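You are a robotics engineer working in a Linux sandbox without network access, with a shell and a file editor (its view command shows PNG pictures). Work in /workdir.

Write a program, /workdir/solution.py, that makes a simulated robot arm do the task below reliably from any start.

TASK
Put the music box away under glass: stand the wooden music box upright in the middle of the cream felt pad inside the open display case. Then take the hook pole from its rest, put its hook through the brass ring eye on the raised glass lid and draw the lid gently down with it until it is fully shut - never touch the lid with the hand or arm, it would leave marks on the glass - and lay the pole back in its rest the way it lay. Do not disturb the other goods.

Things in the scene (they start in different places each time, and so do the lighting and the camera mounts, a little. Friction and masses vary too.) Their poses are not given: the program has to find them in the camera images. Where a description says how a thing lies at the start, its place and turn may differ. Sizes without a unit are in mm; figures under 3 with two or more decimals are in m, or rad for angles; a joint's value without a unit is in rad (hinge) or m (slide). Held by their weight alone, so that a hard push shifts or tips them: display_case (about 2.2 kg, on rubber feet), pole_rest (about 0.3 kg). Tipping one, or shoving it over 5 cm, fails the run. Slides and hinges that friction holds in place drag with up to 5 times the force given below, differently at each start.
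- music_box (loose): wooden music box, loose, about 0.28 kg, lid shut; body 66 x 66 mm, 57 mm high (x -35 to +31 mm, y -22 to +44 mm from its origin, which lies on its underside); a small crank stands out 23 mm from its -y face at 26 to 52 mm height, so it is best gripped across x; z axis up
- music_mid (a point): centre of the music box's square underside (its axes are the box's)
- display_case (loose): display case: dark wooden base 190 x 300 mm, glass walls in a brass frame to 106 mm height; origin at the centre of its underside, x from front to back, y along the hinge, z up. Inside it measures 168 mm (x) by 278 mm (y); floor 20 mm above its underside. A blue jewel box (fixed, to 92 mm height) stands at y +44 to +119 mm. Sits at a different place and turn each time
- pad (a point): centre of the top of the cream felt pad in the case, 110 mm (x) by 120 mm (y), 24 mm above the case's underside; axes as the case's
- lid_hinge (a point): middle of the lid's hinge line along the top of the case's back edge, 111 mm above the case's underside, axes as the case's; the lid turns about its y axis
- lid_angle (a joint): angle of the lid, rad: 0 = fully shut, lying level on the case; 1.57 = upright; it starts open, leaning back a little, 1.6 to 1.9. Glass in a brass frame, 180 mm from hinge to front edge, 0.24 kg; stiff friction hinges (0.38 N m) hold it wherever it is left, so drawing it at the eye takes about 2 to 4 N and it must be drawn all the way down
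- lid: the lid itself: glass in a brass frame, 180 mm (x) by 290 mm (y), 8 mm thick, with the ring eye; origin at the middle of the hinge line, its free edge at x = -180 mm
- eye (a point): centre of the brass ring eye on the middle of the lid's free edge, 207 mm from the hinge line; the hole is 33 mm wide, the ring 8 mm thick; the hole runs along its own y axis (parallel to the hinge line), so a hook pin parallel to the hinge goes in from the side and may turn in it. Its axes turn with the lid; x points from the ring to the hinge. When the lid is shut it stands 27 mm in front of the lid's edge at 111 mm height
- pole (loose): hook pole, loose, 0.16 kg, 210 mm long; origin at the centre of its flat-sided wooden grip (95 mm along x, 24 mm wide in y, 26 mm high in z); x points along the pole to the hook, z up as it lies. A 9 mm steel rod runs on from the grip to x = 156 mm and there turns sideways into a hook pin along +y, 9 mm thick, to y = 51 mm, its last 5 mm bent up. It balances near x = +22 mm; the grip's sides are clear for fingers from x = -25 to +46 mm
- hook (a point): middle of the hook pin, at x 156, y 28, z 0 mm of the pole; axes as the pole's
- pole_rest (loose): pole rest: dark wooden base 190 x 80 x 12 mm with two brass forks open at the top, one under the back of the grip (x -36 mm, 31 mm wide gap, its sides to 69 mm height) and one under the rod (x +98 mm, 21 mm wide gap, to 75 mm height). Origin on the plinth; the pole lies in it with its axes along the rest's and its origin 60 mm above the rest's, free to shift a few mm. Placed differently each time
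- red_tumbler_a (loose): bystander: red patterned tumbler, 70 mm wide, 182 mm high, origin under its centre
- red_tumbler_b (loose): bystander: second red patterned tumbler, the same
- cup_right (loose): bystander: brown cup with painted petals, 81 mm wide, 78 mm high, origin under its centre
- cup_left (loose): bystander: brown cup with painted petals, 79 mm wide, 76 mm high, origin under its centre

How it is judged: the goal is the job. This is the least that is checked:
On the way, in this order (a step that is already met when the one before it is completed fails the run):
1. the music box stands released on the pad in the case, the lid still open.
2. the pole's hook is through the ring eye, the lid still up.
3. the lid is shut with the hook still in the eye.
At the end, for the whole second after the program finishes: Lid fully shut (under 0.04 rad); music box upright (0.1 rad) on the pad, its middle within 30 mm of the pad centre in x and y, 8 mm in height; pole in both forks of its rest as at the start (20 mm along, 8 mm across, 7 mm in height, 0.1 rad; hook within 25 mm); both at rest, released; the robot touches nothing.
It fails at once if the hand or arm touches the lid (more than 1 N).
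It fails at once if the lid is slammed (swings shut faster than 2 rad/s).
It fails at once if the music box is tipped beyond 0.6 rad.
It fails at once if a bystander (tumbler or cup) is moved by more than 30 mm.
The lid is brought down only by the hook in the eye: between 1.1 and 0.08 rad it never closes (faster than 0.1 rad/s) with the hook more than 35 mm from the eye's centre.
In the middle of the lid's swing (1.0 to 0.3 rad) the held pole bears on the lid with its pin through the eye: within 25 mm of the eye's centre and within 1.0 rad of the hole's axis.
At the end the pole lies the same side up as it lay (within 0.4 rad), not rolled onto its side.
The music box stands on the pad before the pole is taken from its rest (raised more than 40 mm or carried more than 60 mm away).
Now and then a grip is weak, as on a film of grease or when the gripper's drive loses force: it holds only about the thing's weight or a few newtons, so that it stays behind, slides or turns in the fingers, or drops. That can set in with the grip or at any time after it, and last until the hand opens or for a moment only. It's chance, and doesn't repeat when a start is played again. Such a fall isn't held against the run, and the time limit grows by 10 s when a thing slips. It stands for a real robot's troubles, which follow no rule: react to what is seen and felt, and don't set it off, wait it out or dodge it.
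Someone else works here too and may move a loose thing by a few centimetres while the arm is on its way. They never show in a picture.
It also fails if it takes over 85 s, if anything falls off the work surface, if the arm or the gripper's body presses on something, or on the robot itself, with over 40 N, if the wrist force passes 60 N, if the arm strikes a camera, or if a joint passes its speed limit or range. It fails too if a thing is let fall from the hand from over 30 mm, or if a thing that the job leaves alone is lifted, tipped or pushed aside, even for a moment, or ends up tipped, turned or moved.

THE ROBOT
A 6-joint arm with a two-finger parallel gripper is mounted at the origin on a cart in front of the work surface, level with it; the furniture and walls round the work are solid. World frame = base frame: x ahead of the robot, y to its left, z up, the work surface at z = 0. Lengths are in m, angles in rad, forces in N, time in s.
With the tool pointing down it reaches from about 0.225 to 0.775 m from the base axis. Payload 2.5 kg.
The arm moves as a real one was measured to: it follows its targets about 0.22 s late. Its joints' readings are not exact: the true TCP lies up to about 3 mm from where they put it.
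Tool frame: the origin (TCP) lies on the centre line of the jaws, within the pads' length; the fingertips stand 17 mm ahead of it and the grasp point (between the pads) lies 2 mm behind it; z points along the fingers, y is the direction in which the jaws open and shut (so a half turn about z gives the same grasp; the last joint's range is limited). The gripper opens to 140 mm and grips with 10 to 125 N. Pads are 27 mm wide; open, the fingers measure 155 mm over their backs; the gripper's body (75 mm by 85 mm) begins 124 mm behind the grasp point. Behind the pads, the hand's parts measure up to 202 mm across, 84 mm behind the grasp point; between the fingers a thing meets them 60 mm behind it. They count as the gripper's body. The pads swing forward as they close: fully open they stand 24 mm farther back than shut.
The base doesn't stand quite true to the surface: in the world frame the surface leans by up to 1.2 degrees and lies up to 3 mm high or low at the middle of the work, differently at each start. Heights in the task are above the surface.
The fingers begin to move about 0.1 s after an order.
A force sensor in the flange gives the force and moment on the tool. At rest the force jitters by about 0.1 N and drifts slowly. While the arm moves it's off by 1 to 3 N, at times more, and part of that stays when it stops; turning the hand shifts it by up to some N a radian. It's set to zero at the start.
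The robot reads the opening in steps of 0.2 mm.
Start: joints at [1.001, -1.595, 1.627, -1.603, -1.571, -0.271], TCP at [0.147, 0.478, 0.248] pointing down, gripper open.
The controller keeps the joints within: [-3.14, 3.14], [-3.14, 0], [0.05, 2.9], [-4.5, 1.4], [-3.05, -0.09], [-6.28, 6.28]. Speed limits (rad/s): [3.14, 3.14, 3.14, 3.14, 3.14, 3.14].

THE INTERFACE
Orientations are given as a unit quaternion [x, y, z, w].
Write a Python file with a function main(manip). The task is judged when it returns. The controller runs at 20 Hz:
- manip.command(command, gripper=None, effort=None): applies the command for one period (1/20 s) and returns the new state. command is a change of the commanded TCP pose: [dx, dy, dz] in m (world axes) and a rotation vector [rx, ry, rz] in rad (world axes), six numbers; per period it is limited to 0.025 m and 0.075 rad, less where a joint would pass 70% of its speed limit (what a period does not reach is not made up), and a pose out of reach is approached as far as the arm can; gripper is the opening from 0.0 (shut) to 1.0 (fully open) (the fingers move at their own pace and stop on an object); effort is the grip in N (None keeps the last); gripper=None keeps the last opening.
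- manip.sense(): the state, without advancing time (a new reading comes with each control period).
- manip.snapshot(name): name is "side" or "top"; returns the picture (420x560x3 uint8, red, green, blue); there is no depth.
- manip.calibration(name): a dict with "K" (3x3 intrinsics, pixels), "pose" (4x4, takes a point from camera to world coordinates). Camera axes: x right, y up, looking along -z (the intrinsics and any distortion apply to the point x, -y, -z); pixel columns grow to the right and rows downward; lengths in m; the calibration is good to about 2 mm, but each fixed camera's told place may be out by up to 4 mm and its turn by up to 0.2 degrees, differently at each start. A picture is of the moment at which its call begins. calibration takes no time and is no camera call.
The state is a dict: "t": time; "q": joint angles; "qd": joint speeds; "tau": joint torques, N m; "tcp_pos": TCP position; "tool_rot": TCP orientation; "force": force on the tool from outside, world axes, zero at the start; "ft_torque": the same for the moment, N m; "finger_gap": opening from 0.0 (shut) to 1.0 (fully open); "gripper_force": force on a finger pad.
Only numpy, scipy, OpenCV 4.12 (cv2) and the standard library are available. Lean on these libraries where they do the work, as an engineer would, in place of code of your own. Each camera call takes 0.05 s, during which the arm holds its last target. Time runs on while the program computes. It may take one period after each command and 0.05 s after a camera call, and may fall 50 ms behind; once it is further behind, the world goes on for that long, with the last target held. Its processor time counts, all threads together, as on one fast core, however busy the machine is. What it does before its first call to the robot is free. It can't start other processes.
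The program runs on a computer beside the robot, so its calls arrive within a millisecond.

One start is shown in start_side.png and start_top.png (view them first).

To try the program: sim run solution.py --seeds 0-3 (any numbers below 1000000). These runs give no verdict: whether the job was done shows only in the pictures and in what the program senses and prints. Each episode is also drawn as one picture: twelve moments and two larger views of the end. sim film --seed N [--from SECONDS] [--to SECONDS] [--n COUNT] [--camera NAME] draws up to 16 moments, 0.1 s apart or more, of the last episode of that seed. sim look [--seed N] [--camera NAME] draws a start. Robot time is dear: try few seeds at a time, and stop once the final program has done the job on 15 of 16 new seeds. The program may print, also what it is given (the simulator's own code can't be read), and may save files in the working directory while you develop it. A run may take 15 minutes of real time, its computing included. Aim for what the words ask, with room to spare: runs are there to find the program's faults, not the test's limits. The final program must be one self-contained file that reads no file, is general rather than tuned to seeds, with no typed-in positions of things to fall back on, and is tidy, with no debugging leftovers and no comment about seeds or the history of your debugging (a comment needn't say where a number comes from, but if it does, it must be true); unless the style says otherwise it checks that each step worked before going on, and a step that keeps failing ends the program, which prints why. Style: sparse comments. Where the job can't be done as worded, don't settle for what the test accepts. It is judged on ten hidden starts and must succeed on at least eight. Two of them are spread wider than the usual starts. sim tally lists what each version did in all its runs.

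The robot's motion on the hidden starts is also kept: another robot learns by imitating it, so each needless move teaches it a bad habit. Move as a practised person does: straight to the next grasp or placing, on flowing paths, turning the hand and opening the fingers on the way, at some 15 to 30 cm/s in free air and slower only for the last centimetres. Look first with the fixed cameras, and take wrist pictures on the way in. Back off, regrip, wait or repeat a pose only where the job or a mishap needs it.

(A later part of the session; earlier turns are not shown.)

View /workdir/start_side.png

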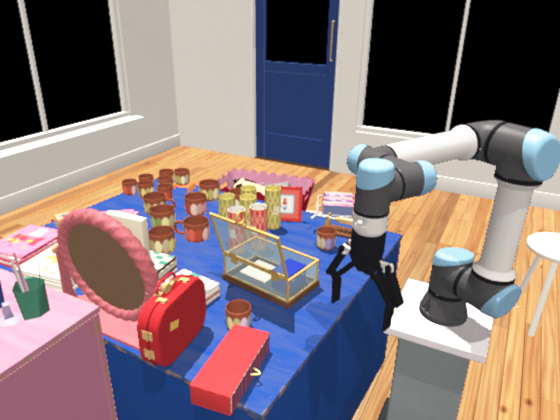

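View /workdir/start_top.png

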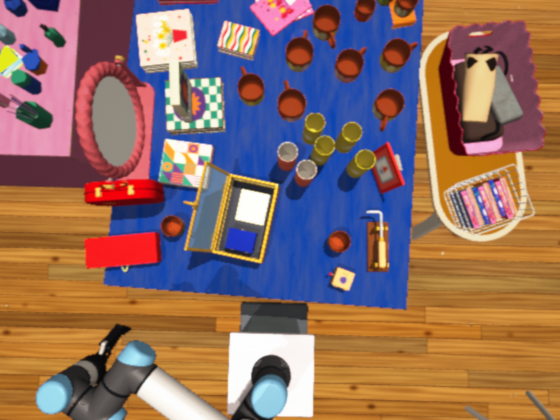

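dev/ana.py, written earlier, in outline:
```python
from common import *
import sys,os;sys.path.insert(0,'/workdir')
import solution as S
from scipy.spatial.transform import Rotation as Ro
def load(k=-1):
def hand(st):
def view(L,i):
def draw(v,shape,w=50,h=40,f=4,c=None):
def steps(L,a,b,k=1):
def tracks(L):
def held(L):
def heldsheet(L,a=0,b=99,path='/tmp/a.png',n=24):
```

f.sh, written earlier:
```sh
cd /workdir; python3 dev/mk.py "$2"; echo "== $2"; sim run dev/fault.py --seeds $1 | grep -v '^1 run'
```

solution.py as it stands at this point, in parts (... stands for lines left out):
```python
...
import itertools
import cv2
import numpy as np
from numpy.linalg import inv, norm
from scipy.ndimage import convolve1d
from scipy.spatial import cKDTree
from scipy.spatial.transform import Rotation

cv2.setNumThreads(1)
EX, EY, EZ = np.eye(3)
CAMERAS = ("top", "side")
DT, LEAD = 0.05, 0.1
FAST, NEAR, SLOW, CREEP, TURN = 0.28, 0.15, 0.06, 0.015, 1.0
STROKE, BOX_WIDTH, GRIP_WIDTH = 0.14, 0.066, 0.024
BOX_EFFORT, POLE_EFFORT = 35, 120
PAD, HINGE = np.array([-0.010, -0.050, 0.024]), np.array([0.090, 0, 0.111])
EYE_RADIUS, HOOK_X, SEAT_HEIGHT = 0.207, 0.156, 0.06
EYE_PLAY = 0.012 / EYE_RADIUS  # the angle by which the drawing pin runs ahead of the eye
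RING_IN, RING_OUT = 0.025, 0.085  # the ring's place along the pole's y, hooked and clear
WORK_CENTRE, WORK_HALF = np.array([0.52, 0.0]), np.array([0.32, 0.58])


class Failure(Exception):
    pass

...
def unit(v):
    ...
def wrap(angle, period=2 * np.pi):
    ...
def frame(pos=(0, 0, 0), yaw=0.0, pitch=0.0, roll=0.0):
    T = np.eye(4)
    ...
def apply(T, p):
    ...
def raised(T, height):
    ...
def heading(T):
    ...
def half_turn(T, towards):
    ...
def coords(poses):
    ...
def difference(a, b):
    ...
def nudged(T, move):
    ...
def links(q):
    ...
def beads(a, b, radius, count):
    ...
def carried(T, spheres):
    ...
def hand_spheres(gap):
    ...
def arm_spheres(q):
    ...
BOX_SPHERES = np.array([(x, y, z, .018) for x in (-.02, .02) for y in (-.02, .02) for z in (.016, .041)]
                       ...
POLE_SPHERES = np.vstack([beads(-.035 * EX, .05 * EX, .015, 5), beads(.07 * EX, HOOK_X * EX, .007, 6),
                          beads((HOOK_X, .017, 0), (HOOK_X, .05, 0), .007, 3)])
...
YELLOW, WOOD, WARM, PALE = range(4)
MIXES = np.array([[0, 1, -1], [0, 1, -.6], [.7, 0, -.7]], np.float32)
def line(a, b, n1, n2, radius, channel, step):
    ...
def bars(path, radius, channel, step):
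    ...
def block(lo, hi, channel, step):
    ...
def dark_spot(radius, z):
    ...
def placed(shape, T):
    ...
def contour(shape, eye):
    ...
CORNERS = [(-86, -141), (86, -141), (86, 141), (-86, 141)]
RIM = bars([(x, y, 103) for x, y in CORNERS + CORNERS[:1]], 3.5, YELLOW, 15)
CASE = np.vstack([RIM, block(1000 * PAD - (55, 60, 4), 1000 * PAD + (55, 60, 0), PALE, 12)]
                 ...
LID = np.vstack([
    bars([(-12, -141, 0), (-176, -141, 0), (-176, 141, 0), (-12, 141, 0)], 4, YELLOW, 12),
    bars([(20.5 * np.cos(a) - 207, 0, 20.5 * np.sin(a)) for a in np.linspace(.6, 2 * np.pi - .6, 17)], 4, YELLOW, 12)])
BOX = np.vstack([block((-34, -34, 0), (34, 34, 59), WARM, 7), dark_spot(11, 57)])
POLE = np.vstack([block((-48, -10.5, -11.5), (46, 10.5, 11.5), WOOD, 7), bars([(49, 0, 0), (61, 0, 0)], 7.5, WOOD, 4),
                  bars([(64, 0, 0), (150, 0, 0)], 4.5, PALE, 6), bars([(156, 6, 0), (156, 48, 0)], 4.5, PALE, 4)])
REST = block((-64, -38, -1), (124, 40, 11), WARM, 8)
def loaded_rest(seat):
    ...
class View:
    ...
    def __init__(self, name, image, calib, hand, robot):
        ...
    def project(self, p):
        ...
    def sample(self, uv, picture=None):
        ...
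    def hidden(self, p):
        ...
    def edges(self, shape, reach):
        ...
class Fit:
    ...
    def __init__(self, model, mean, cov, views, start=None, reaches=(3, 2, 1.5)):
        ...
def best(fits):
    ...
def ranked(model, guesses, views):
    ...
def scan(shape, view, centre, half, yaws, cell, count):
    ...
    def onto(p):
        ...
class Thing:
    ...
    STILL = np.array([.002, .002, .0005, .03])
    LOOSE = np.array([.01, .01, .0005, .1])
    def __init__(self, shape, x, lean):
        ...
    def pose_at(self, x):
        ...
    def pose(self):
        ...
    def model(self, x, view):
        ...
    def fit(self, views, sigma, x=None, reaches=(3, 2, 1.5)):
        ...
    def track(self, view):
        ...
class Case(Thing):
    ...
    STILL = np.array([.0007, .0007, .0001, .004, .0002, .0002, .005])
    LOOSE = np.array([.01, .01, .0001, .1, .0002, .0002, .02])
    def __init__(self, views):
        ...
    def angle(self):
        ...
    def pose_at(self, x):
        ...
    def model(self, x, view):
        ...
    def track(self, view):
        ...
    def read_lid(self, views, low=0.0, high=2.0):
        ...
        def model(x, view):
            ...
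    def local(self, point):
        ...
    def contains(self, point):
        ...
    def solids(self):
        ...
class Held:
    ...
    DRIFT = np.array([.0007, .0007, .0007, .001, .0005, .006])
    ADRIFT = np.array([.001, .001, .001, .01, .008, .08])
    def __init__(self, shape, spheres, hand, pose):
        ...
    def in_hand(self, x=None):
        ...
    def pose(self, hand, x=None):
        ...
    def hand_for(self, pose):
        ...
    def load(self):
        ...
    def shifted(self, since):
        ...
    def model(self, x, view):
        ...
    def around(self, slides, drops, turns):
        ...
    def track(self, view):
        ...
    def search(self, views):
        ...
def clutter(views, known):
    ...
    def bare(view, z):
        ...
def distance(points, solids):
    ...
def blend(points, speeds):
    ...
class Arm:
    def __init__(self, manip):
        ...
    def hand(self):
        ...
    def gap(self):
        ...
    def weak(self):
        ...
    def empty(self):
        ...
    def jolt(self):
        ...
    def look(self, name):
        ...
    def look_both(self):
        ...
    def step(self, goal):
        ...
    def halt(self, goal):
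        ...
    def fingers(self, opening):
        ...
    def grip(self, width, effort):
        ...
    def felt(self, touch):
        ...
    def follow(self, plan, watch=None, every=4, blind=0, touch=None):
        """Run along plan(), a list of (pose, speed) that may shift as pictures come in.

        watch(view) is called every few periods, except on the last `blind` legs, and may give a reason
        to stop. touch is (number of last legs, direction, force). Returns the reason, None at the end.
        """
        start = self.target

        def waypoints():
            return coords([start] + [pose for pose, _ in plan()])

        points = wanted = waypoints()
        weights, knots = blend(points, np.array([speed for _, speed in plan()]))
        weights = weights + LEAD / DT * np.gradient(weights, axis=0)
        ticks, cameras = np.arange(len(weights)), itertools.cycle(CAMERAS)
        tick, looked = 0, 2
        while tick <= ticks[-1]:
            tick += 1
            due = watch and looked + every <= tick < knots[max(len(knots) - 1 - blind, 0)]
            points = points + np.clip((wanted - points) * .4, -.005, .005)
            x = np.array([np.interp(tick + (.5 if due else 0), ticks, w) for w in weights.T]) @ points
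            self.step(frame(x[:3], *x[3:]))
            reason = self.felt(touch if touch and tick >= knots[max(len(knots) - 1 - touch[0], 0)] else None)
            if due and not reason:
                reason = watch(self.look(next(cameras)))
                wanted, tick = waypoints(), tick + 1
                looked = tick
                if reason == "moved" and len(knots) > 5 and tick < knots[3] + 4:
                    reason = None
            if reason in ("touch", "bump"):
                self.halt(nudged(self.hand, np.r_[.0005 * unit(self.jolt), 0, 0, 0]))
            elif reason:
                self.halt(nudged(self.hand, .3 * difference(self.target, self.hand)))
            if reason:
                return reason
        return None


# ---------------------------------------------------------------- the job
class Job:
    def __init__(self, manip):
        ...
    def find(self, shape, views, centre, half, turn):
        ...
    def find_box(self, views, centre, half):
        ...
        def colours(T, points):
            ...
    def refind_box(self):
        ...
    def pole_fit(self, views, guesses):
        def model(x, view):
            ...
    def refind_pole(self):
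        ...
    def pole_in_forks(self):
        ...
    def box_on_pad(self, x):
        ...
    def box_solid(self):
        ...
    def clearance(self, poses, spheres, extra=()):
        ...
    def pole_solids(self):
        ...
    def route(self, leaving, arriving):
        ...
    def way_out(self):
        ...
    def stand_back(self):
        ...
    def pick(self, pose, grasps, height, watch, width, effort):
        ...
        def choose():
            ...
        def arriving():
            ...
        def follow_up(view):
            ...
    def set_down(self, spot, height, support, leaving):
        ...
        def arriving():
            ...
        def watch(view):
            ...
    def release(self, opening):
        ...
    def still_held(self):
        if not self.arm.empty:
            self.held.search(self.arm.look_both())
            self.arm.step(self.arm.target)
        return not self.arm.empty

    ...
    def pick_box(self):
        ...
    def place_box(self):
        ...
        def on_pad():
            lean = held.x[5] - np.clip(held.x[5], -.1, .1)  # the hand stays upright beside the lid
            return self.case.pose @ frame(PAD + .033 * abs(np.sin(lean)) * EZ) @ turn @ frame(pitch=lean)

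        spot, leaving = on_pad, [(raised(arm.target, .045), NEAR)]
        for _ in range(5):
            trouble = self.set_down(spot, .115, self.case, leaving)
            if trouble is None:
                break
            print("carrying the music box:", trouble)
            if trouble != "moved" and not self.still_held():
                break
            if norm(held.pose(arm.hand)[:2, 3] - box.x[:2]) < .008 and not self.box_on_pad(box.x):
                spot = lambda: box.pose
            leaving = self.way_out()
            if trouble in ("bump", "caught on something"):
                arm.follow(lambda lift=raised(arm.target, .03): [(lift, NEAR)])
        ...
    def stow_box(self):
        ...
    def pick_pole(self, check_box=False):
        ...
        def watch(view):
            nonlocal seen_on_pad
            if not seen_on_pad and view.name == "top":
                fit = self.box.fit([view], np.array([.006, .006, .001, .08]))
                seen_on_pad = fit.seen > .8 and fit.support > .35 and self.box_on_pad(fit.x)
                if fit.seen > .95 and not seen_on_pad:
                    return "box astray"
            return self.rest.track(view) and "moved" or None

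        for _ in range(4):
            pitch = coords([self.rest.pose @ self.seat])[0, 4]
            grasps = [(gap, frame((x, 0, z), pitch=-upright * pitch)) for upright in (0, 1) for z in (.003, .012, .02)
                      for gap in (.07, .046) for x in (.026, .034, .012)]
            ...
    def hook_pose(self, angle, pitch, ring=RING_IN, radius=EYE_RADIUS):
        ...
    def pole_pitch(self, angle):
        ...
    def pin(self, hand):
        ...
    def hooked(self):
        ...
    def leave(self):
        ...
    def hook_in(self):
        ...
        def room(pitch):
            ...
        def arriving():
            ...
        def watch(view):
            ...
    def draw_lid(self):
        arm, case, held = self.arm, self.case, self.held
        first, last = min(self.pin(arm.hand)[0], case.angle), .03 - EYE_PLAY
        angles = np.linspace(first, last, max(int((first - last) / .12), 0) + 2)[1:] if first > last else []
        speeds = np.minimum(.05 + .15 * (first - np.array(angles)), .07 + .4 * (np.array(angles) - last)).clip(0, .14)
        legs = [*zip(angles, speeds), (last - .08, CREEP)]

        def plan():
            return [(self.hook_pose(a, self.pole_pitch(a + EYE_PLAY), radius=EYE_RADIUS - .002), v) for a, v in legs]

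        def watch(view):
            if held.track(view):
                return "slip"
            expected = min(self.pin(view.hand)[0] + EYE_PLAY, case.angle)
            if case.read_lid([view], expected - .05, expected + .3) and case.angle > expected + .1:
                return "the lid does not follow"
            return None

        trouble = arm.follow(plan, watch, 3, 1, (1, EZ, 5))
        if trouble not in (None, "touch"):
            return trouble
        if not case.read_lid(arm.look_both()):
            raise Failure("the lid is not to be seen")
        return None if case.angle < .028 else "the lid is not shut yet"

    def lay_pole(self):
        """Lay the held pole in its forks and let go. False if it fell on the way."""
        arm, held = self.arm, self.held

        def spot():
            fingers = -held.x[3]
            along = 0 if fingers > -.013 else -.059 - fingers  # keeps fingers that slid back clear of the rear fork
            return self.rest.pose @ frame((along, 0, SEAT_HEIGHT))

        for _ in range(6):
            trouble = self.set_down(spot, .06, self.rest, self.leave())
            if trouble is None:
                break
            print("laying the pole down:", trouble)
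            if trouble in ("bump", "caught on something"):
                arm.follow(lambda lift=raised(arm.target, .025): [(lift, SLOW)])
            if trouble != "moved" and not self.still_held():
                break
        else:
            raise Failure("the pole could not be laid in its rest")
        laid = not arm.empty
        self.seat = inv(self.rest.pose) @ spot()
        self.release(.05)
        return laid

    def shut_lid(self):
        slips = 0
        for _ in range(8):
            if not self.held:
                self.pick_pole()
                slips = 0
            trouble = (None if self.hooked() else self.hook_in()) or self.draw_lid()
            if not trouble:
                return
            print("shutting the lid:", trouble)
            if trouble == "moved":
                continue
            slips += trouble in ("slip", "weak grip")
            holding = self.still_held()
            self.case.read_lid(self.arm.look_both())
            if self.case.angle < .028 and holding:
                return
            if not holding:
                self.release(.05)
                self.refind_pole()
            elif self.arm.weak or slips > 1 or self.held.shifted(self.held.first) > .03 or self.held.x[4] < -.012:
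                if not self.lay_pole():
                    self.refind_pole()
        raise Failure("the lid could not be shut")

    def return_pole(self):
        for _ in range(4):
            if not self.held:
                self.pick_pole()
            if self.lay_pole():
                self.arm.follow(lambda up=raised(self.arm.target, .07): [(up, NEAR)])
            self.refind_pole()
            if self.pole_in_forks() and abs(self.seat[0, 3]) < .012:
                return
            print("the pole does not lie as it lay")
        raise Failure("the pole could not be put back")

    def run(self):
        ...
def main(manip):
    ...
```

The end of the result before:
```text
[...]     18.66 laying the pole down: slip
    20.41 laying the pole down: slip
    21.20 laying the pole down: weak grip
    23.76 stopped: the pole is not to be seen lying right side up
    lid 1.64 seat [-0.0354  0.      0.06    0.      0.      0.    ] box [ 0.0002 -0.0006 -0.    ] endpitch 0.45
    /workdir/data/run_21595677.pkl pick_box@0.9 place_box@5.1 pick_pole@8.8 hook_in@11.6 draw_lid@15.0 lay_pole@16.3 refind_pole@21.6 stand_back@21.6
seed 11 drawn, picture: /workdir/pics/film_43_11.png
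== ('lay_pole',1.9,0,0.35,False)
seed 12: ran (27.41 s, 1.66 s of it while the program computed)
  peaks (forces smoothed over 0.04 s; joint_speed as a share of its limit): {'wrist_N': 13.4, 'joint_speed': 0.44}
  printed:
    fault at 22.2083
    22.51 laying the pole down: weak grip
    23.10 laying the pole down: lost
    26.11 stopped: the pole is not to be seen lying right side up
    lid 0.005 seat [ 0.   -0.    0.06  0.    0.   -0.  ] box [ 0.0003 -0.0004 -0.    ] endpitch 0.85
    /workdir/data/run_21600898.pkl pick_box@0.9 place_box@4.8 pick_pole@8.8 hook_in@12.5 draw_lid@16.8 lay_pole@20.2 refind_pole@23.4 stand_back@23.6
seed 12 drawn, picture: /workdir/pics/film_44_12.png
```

```bash
cd /workdir/dev; cat >> ana.py <<'E'
def crops(L,a,b,c,path='/tmp/a.png',n=24,w=70,h=55,f=2.5,k=1):
    ims=[]
    for i,s in enumerate(L['snaps']):
        if a<=s[1]['t']<=b:
            v=view(L,i);sh=S.POLE[:0];hs=[t for t in L['held'] if t[1]<=i]
            t=hs[-1];hh=S.Held.__new__(S.Held);hh.shape=S.POLE if t[8]==len(S.POLE) else S.BOX;hh.flip=t[6];hh.x=t[4]
            ims.append(draw(v,hh.model(hh.x,v)[::3],w,h,f,c=v.hand[:3,3] if c is None else np.array(c)))
    sheet(ims[::k][:n],5,path)
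E
python3 -c "
from ana import *
L=load(21595677);print([round(g[1],1) for g in L['gf'] if 15<g[0]<21.5][::3]);L2=dict(L,held=[t for t in L['held'] if t[0]>15]);held(L2);crops(L,15,30,None,n=35)
L=load(21600898);crops(L,22,30,(.5,-.2,.05),'/tmp/b.png',f=3)"
```

View /tmp/a.png

View /tmp/b.png

```text
[117.5, 6.4, 1.3, 1.3, 1.2, 1.2, 1.3, 1.4, 1.5, 1.6, 1.7, 1.7, 1.7, 1.8, 1.9, 1.9, 1.9, 1.9, 1.9, 1.9, 1.9, 2.0, 2.0, 2.0, 2.1, 2.6, 0.0, 0.0, 0.0, 0.0, 0.0, 0.0]
15.29 top [  1.83   2.3    1.86 -24.52  -5.82 -12.07] False (0.66, 0.73)
15.49 side [  1.79   2.26   1.97 -24.57  -5.76 -14.27] False (0.36, 0.89)
15.69 top [  1.79   2.26   1.97 -24.57  -5.76 -14.27] True (0.64, 0.76)
16.70 top [  1.81   2.45   2.    -4.12 -16.8  -32.48] False (0.67, 0.79)
17.00 side [  1.81   2.45   2.    -4.12 -16.8  -32.48] False (0.23, 0.92)
17.30 top [  1.18   3.33   1.99  -3.14 -16.85 -31.37] False (0.7, 0.8)
17.60 side [  1.18   3.33   1.99  -3.14 -16.85 -31.37] True (0.43, 0.95)
18.46 top [   1.85    2.78    1.96   28.82  -34.83 1279.07] True (0.67, 0.62)
19.31 top [   1.53    3.26    2.05   12.53  -24.14 1366.94] False (0.65, 0.63)
19.61 side [   1.44    3.23    2.07   12.26  -23.96 1369.84] False (0.53, 0.89)
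19.91 top [   1.26    3.68    2.09   12.26  -23.88 1370.49] False (0.73, 0.86)
20.21 side [   1.26    3.68    2.09   12.26  -23.88 1370.49] True (0.43, 0.9)
```

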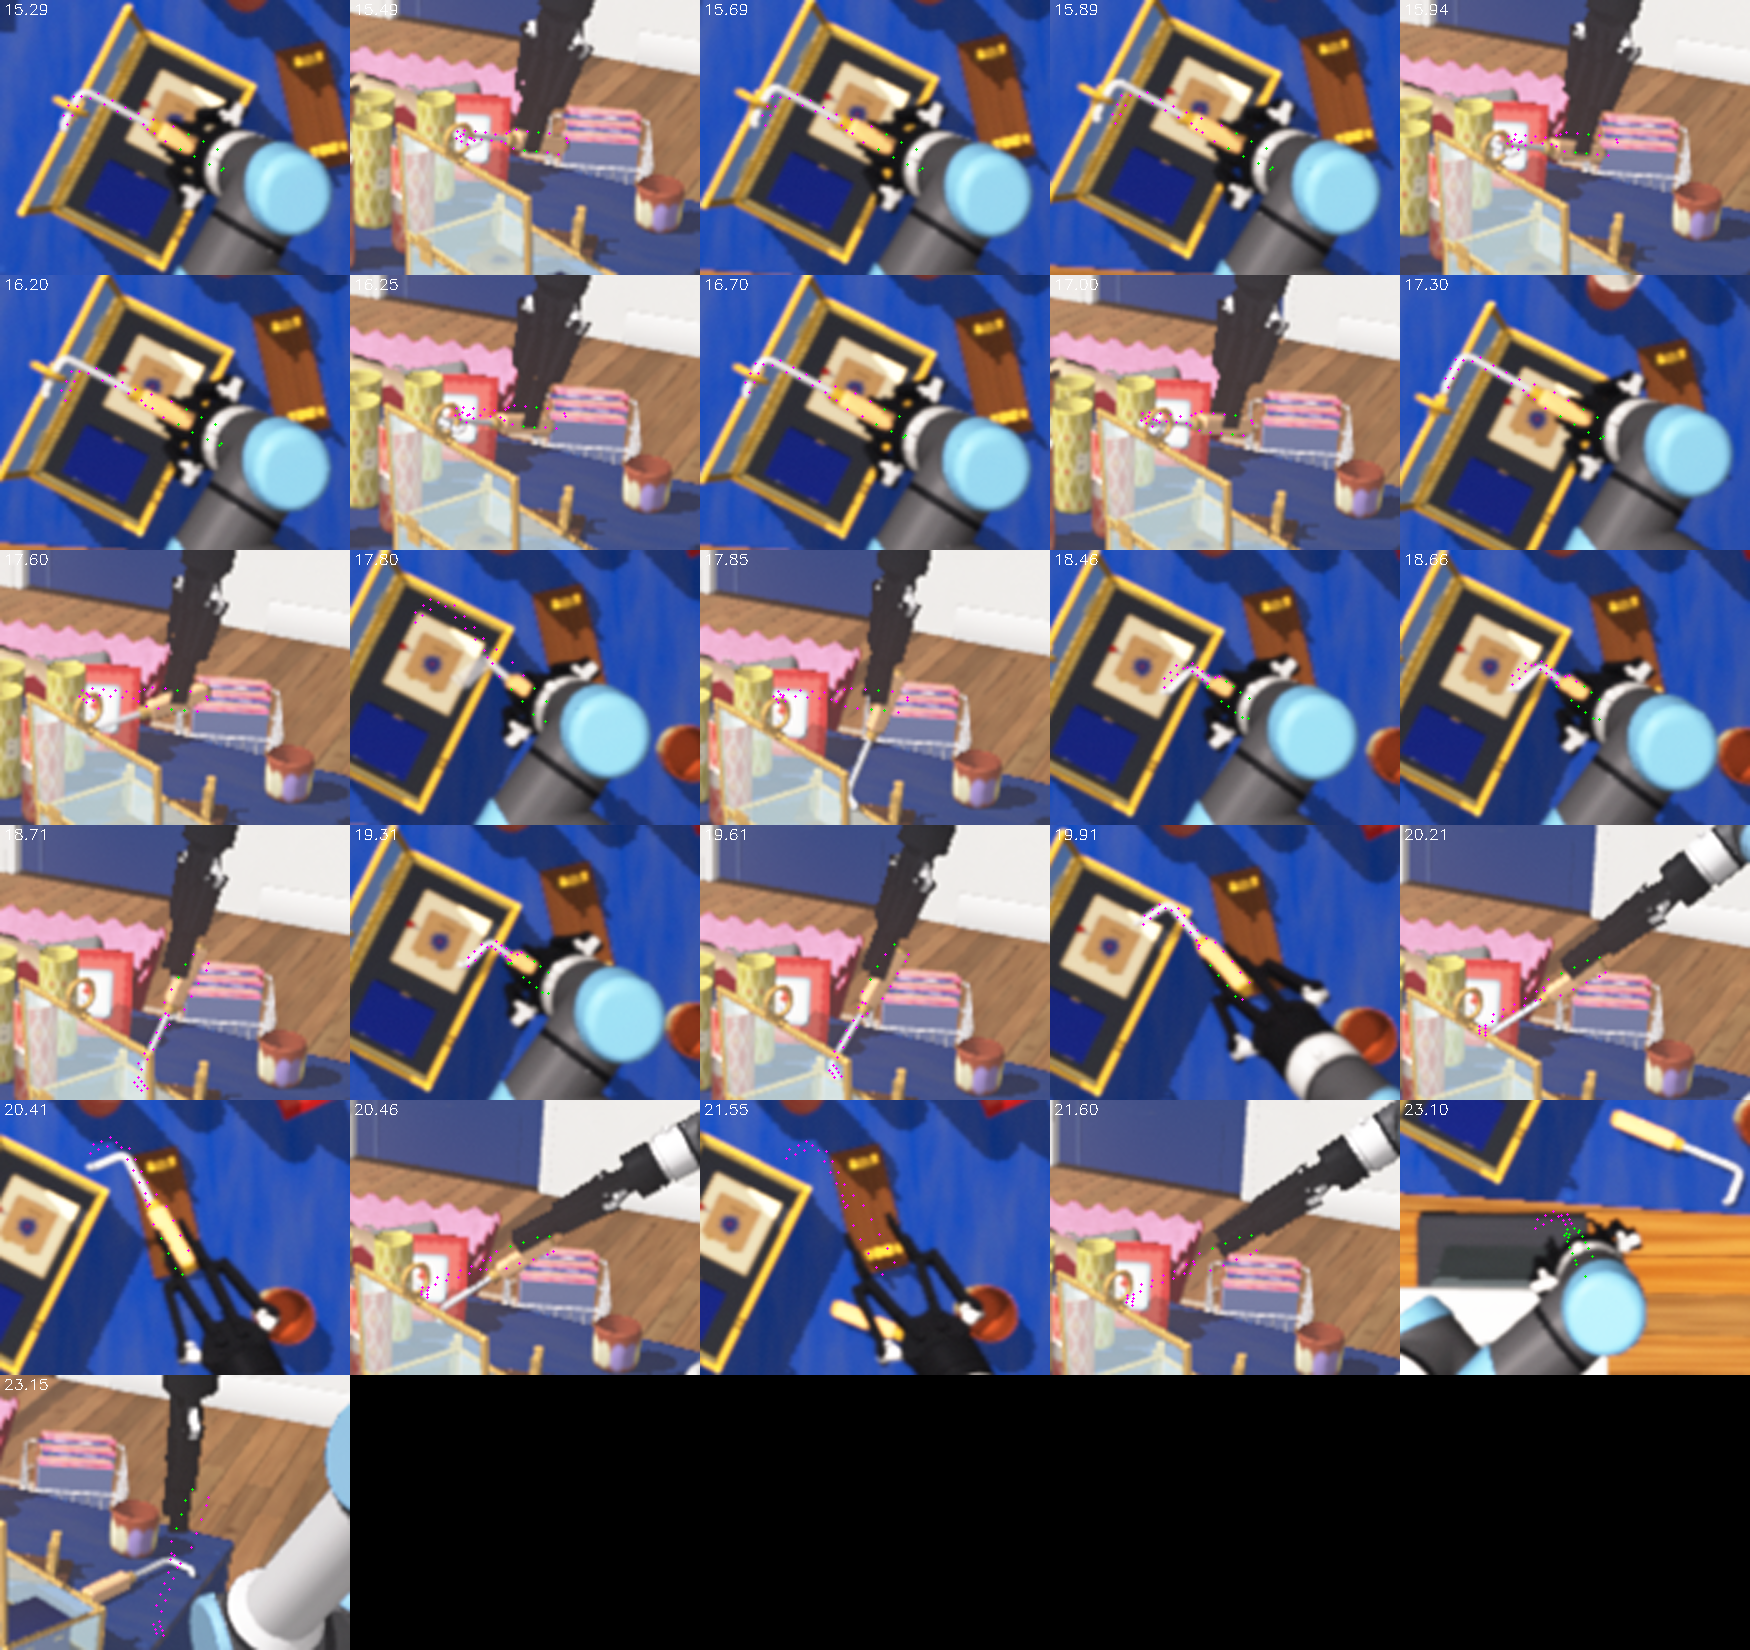

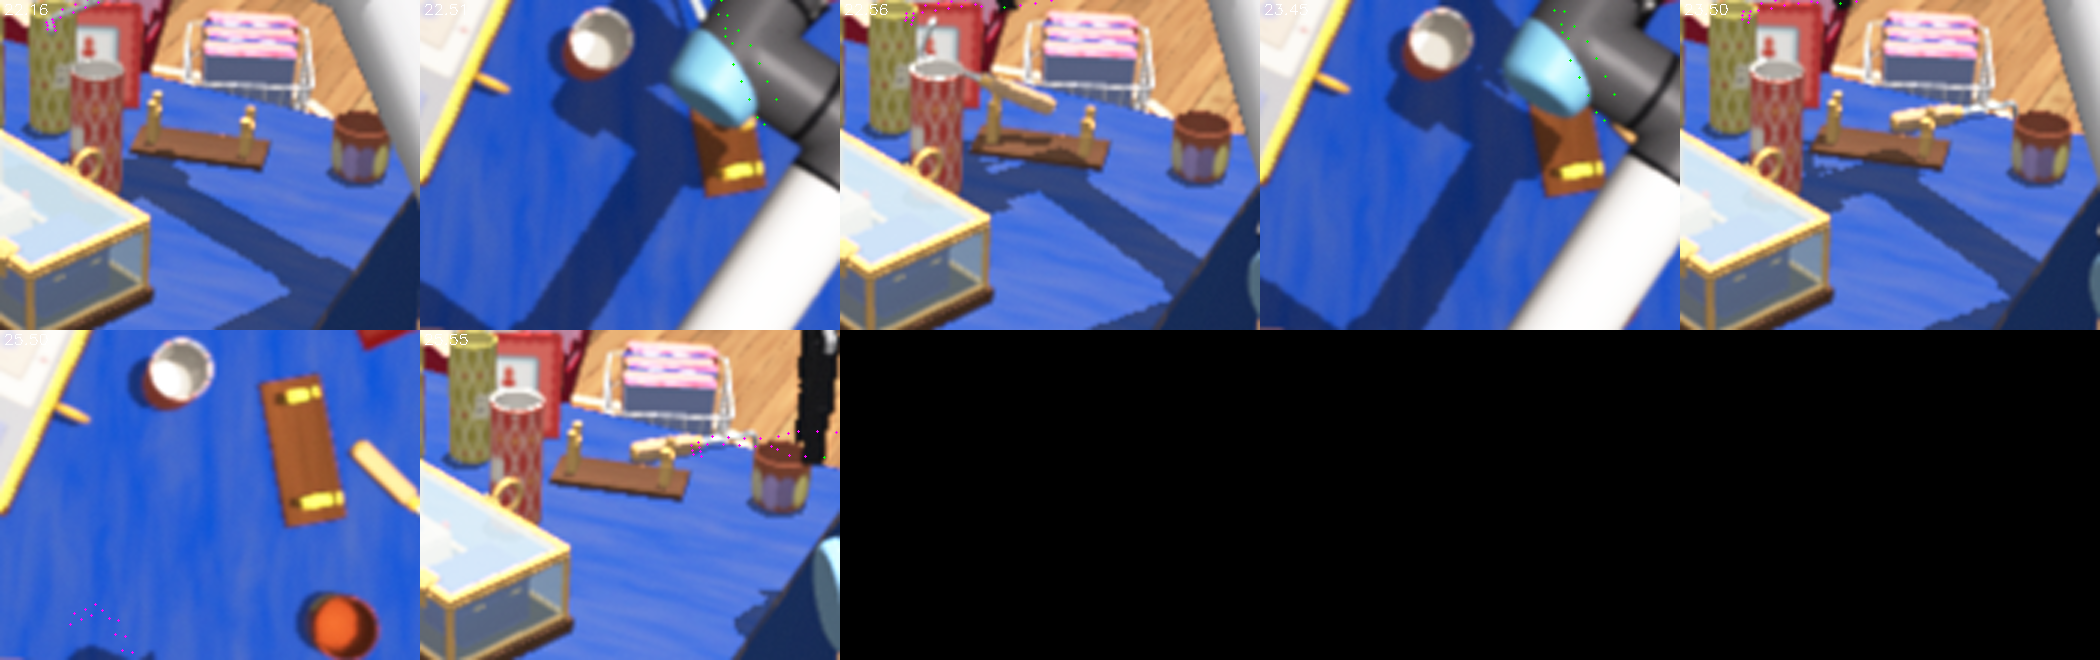

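```bash
cd /workdir; python3 - <<'E'
s=open('solution.py').read()
def rep(a,b,n=1):
    global s
    assert s.count(a)>=1,a
    s=s.replace(a,b)
rep("BOX_EFFORT, POLE_EFFORT = 35, 120","LEAST_EFFORT, BOX_EFFORT, FIRM_EFFORT = 10, 35, 120")
rep("POLE_EFFORT","FIRM_EFFORT")
rep("itertools.cycle(CAMERAS)","itertools.cycle(CAMERAS[::-1])")
rep("for upright in (0, 1) for z in (.003, .012, .02)\n                      for gap in (.07, .046) for x in (.026, .034, .012)]",
    "for upright in (0, 1)\n                      for z in (-.003, .008, .018) for gap in (.07, .046) for x in (.025, .034, .012)]")
rep('''        if not self.arm.empty:
            self.held.search(self.arm.look_both())
            self.arm.step(self.arm.target)
        return not self.arm.empty
''','''        """Take stock after a mishap: the thing's place in the fingers and the lid's angle."""
        views = self.arm.look_both()
        self.case.read_lid(views)
        if not self.arm.empty:
            self.held.search(views)
            self.arm.step(self.arm.target)
        return not self.arm.empty
''')
rep('''            if trouble != "moved" and not self.still_held():
                break
            if norm(''','''            if trouble in ("slip", "weak grip"):
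                arm.effort = FIRM_EFFORT
            if trouble != "moved" and not self.still_held():
                break
            if norm(''')
rep("arm.follow(lambda lift=raised(arm.target, .03): [(lift, NEAR)])","arm.move(raised(arm.target, .03), NEAR)")
rep("arm.follow(lambda lift=raised(arm.target, .025): [(lift, SLOW)])","arm.move(raised(arm.target, .025), SLOW)")
rep("self.arm.follow(lambda up=raised(self.arm.target, .07): [(up, NEAR)])","self.arm.move(raised(self.arm.target, .07), NEAR)")
rep('''            if reason:
                return reason
        return None
''','''            if reason:
                return reason
        return None

    def move(self, pose, speed, touch=None):
        return self.follow(lambda: [(pose, speed)], touch=touch)
''')
rep('''        for _ in range(6):
            trouble = self.set_down(spot, .06''','''        for _ in range(8):
            if abs(held.x[5]) > .6:
                self.lay_on_table()
                return False
            trouble = self.set_down(spot, .06''')
rep('''"""Lay the held pole in its forks and let go. False if it fell on the way."""''','''"""Lay the held pole in its forks and let go. False if it ends up elsewhere."""''')
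a=s.index("    def shut_lid(self):");b=s.index("    def return_pole(self):")
s=s[:a]+'''    def lay_on_table(self):
        """Stand the low end of a pole that hangs in the fingers on a free place, and pivot it flat."""
        arm, held = self.arm, self.held
        places = [frame((x, y, 0), heading(self.rest.pose))
                  for x in np.arange(.34, .6, .03) for y in np.arange(-.45, .1, .03)]
        spheres = np.vstack([POLE_SPHERES, carried(frame(.02 * EZ), hand_spheres(.07))])
        room = np.minimum(self.clearance([raised(T, .07) for T in places], spheres), .045)
        flat = places[np.argmax(room - .02 * norm([T[:3, 3] - arm.target[:3, 3] for T in places], axis=1))]
        flat = raised(flat, .002 - self.case.local(flat[:3, 3])[2])

        def upright_hand(pitch):
            end = HOOK_X * EX if held.x[5] > 0 else -.05 * EX
            hand = held.hand_for(flat @ frame(end) @ frame(pitch=pitch) @ frame(-end))
            return frame(np.r_[hand[:2, 3], max(hand[2, 3], flat[2, 3] + .028)]) @ frame(yaw=heading(hand))

        above = raised(upright_hand(held.x[5]), .05)
        for _ in range(3):
            if not arm.follow(self.route(self.leave(), lambda: [(above, NEAR)])) or arm.empty:
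                break
        if self.still_held():
            arm.effort = LEAST_EFFORT
            legs = [(upright_hand(pitch), SLOW) for pitch in np.linspace(held.x[5], 0, 8)]
            arm.follow(lambda: legs)
        self.release(.05)

    def rebalance(self):
        """While the eye still bears a pole that was pulled through the fingers, push it back to where it balances."""
        slid = self.held.x[3] - self.held.first[3]
        if self.hooked() and slid > .008:
            along = self.held.pose(self.arm.hand)[:3, 0]
            self.arm.move(frame((slid + .022) * along) @ self.arm.target, SLOW, (1, -along, 4.5))
            self.still_held()

    def shut_lid(self):
        for _ in range(8):
            if not self.held:
                self.pick_pole()
            trouble = (None if self.hooked() else self.hook_in()) or self.draw_lid()
            if not trouble:
                return
            print("shutting the lid:", trouble)
            if trouble == "moved":
                continue
            if not self.still_held():
                self.release(.05)
                self.refind_pole()
            elif self.case.angle > SHUT and (self.arm.weak or self.held.shifted(self.held.first) > .012):
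                self.rebalance()
                if not self.lay_pole():
                    self.refind_pole()
            if self.case.angle < SHUT:
                return
        raise Failure("the lid could not be shut")

'''+s[b:]
rep("case.angle < .028","case.angle < SHUT")
rep("RING_IN, RING_OUT =","SHUT = 0.028\nRING_IN, RING_OUT =")
open('solution.py','w').write(s)
E
bash dev/f.sh 11 "('draw_lid',-0,2.2,99,True)"; bash dev/f.sh 13 "('place_box',0,0.8,99,True)";  bash dev/f.sh 14 "('draw_lid',2.2,2.5,99,True)"
```

```text
== ('draw_lid',-0,2.2,99,True)
seed 11: ran (26.49 s, 2.59 s of it while the program computed)
  peaks (forces smoothed over 0.04 s; joint_speed as a share of its limit): {'wrist_N': 18.48, 'joint_speed': 0.36}
  printed:
    fault at 15.125
    16.18 shutting the lid: slip
    18.76 laying the pole down: slip
    19.63 laying the pole down: slip
    20.50 laying the pole down: slip
    21.38 laying the pole down: slip
    22.27 laying the pole down: slip
    23.13 laying the pole down: slip
    23.99 laying the pole down: slip
    24.87 laying the pole down: slip
    25.19 stopped: the pole could not be laid in its rest
    lid 1.64 seat [0.   0.   0.06 0.   0.   0.  ] box [ 0.0002 -0.0005 -0.    ] endpitch 0.45
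    /workdir/data/run_21622358.pkl pick_box@1.0 place_box@5.2 pick_pole@8.9 hook_in@11.7 draw_lid@15.1 lay_pole@17.6
seed 11 drawn, picture: /workdir/pics/film_45_11.png
== ('place_box',0,0.8,99,True)
seed 13: ran (32.56 s, 1.46 s of it while the program computed)
  peaks (forces smoothed over 0.04 s; joint_speed as a share of its limit): {'wrist_N': 16.02, 'joint_speed': 0.44}; upsets: ['music_box was moved 32 mm at 2.9 s']
  printed:
    fault at 4.725
    5.88 carrying the music box: slip
    6.38 carrying the music box: weak grip
    6.97 music box: it left the fingers
    12.92 carrying the music box: slip
    13.76 carrying the music box: slip
    31.20 done: box on the pad, lid shut, pole in its rest
    lid 0.005 seat [-0.0009  0.0007  0.0591 -0.0106 -0.005  -0.0033] box [ 0.0003 -0.0003  0.    ] endpitch 0.45
    /workdir/data/run_21629193.pkl pick_box@1.0 place_box@4.7 refind_box@7.0 stand_back@7.1 pick_box@8.5 place_box@10.6 pick_pole@15.4 hook_in@18.9 draw_lid@22.9 lay_pole@26.6 refind_pole@31.1
seed 13 drawn, picture: /workdir/pics/film_46_13.png
== ('draw_lid',2.2,2.5,99,True)
seed 14: ran (24.49 s, 1.49 s of it while the program computed)
  peaks (forces smoothed over 0.04 s; joint_speed as a share of its limit): {'wrist_N': 23.82, 'joint_speed': 0.28}
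  printed:
    fault at 19.325
    19.77 shutting the lid: the lid does not follow
    20.82 laying the pole down: lost
    23.19 stopped: the pole is not to be seen lying right side up
    lid 0.598 seat [-0.    0.    0.06  0.    0.   -0.  ] box [ 0.0006 -0.0006 -0.    ] endpitch 0.45
    /workdir/data/run_21633677.pkl pick_box@0.9 place_box@4.8 pick_pole@8.9 hook_in@12.7 draw_lid@17.1 lay_pole@20.6 refind_pole@21.3 stand_back@21.4
seed 14 drawn, picture: /workdir/pics/film_47_14.png
```

```bash
cd /workdir/dev; python3 -c "
from ana import *
L=load(21622358);print([round(g[1],1) for g in L['gf'] if 15<g[0]<21.5][::3]);L2=dict(L,held=[t for t in L['held'] if t[0]>15]);held(L2);crops(L,15.5,21,None,n=20,w=50,h=40,f=3.5)
L=load(21629193);L2=dict(L,held=[t for t in L['held'] if t[0]<15.5]);held(L2);crops(L,11.5,14.5,None,'/tmp/b.png',w=40,h=36,f=4.5)
L=load(21633677);print([round(g[1],1) for g in L['gf'] if 19<g[0]<21.5][::2]);L2=dict(L,held=[t for t in L['held'] if t[0]>19]);held(L2);crops(L,19.2,25,(.5,.05,.2),'/tmp/c.png')"
```

View /tmp/a.png

View /tmp/b.png

View /tmp/c.png

```text
[117.3, 117.3, 1.9, 1.9, 1.7, 1.5, 1.4, 1.5, 1.7, 1.8, 2.0, 2.5, 2.5, 2.0, 2.0, 2.1, 2.1, 2.1, 2.2, 2.1, 2.9, 2.9, 2.9, 2.8, 2.6, 2.3, 2.2, 2.2, 2.2, 2.2, 2.2]
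15.38 side [  2.13   2.26   1.85 -23.95   0.55 -12.7 ] False (0.33, 0.91)
15.57 top [  1.89   2.43   1.89 -23.82   0.57 -12.39] False (0.63, 0.73)
15.78 side [  1.89   2.43   1.89 -23.82   0.57 -12.39] False (0.27, 0.91)
15.97 top [  1.89   2.43   1.89 -23.82   0.57 -12.39] True (0.67, 0.81)
17.96 side [  1.77   2.45   1.84   7.41 -13.69 -29.51] False (0.28, 0.95)
18.26 top [  1.13   2.95   1.84   7.87 -13.67 -29.16] False (0.67, 0.83)
18.56 side [  1.13   2.95   1.84   7.87 -13.67 -29.16] True (0.4, 0.91)
19.43 side [  1.7    2.6    1.85   6.65 -24.89 170.06] True (0.16, 0.95)
20.30 side [  1.7    2.6    1.85   6.65 -24.89 170.06] True (0.19, 0.95)
21.18 side [  1.7    2.6    1.85   6.65 -24.89 170.06] True (0.13, 0.92)
22.07 side [  1.7    2.6    1.85   6.65 -24.89 170.06] True (0.17, 0.95)
22.93 side [  1.7    2.6    1.85   6.65 -24.89 170.06] True (0.16, 0.93)
23.79 side [  1.7    2.6    1.85   6.65 -24.89 170.06] True (0.19, 0.96)
24.67 side [  1.7    2.6    1.85   6.65 -24.89 170.06] True (0.18, 0.96)
5.08 side [ -1.21  -0.6    0.02  -0.47 -38.22   0.51] False (0.6, 0.76)
5.38 top [ -1.21  -0.6    0.02  -0.47 -38.22   0.51] False (0.0, 0.0)
5.67 side [ -1.21  -0.6    0.02  -0.47 -38.22   0.51] True (0.4, 0.81)
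10.92 side [ -1.62  -0.4   -0.01  -0.39 -38.55   0.93] False (0.52, 0.76)
11.22 top [ -1.62  -0.4   -0.01  -0.39 -38.55   0.93] False (0.0, 0.0)
11.52 side [ -1.6   -0.64   0.48   0.37 -38.02  -3.76] False (0.65, 0.82)
11.82 top [ -1.6   -0.64   0.48   0.37 -38.02  -3.76] False (0.0, 0.0)
12.12 side [ -1.16  -1.74   0.51  -1.47 -37.85  -3.06] False (0.45, 0.93)
12.42 top [ -1.16  -1.74   0.51  -1.47 -37.85  -3.06] False (0.65, 0.08)
12.72 side [ -1.16  -1.74   0.51  -1.47 -37.85  -3.06] True (0.21, 0.84)
13.56 side [ -1.16  -1.74   0.51  -1.47 -37.85  -3.06] True (0.17, 0.79)
14.40 side [ -1.16  -1.74   0.51  -1.47 -37.85  -3.06] False (0.23, 0.82)
[117.7, 117.8, 117.9, 6.1, 4.6, 7.5, 0.0, 0.0, 0.0, 0.0, 0.0, 0.0, 0.0, 0.0, 0.0, 0.0, 0.0, 0.0]
19.18 top [ -0.56   3.     0.05 -22.95   1.42 -12.61] False (0.55, 0.4)
19.38 side [ -0.15   3.21  -0.35 -22.56   1.97  -9.47] False (0.43, 0.84)
19.57 top [ -0.15   3.21  -0.35 -22.56   1.97  -9.47] False (0.77, 0.17)
```

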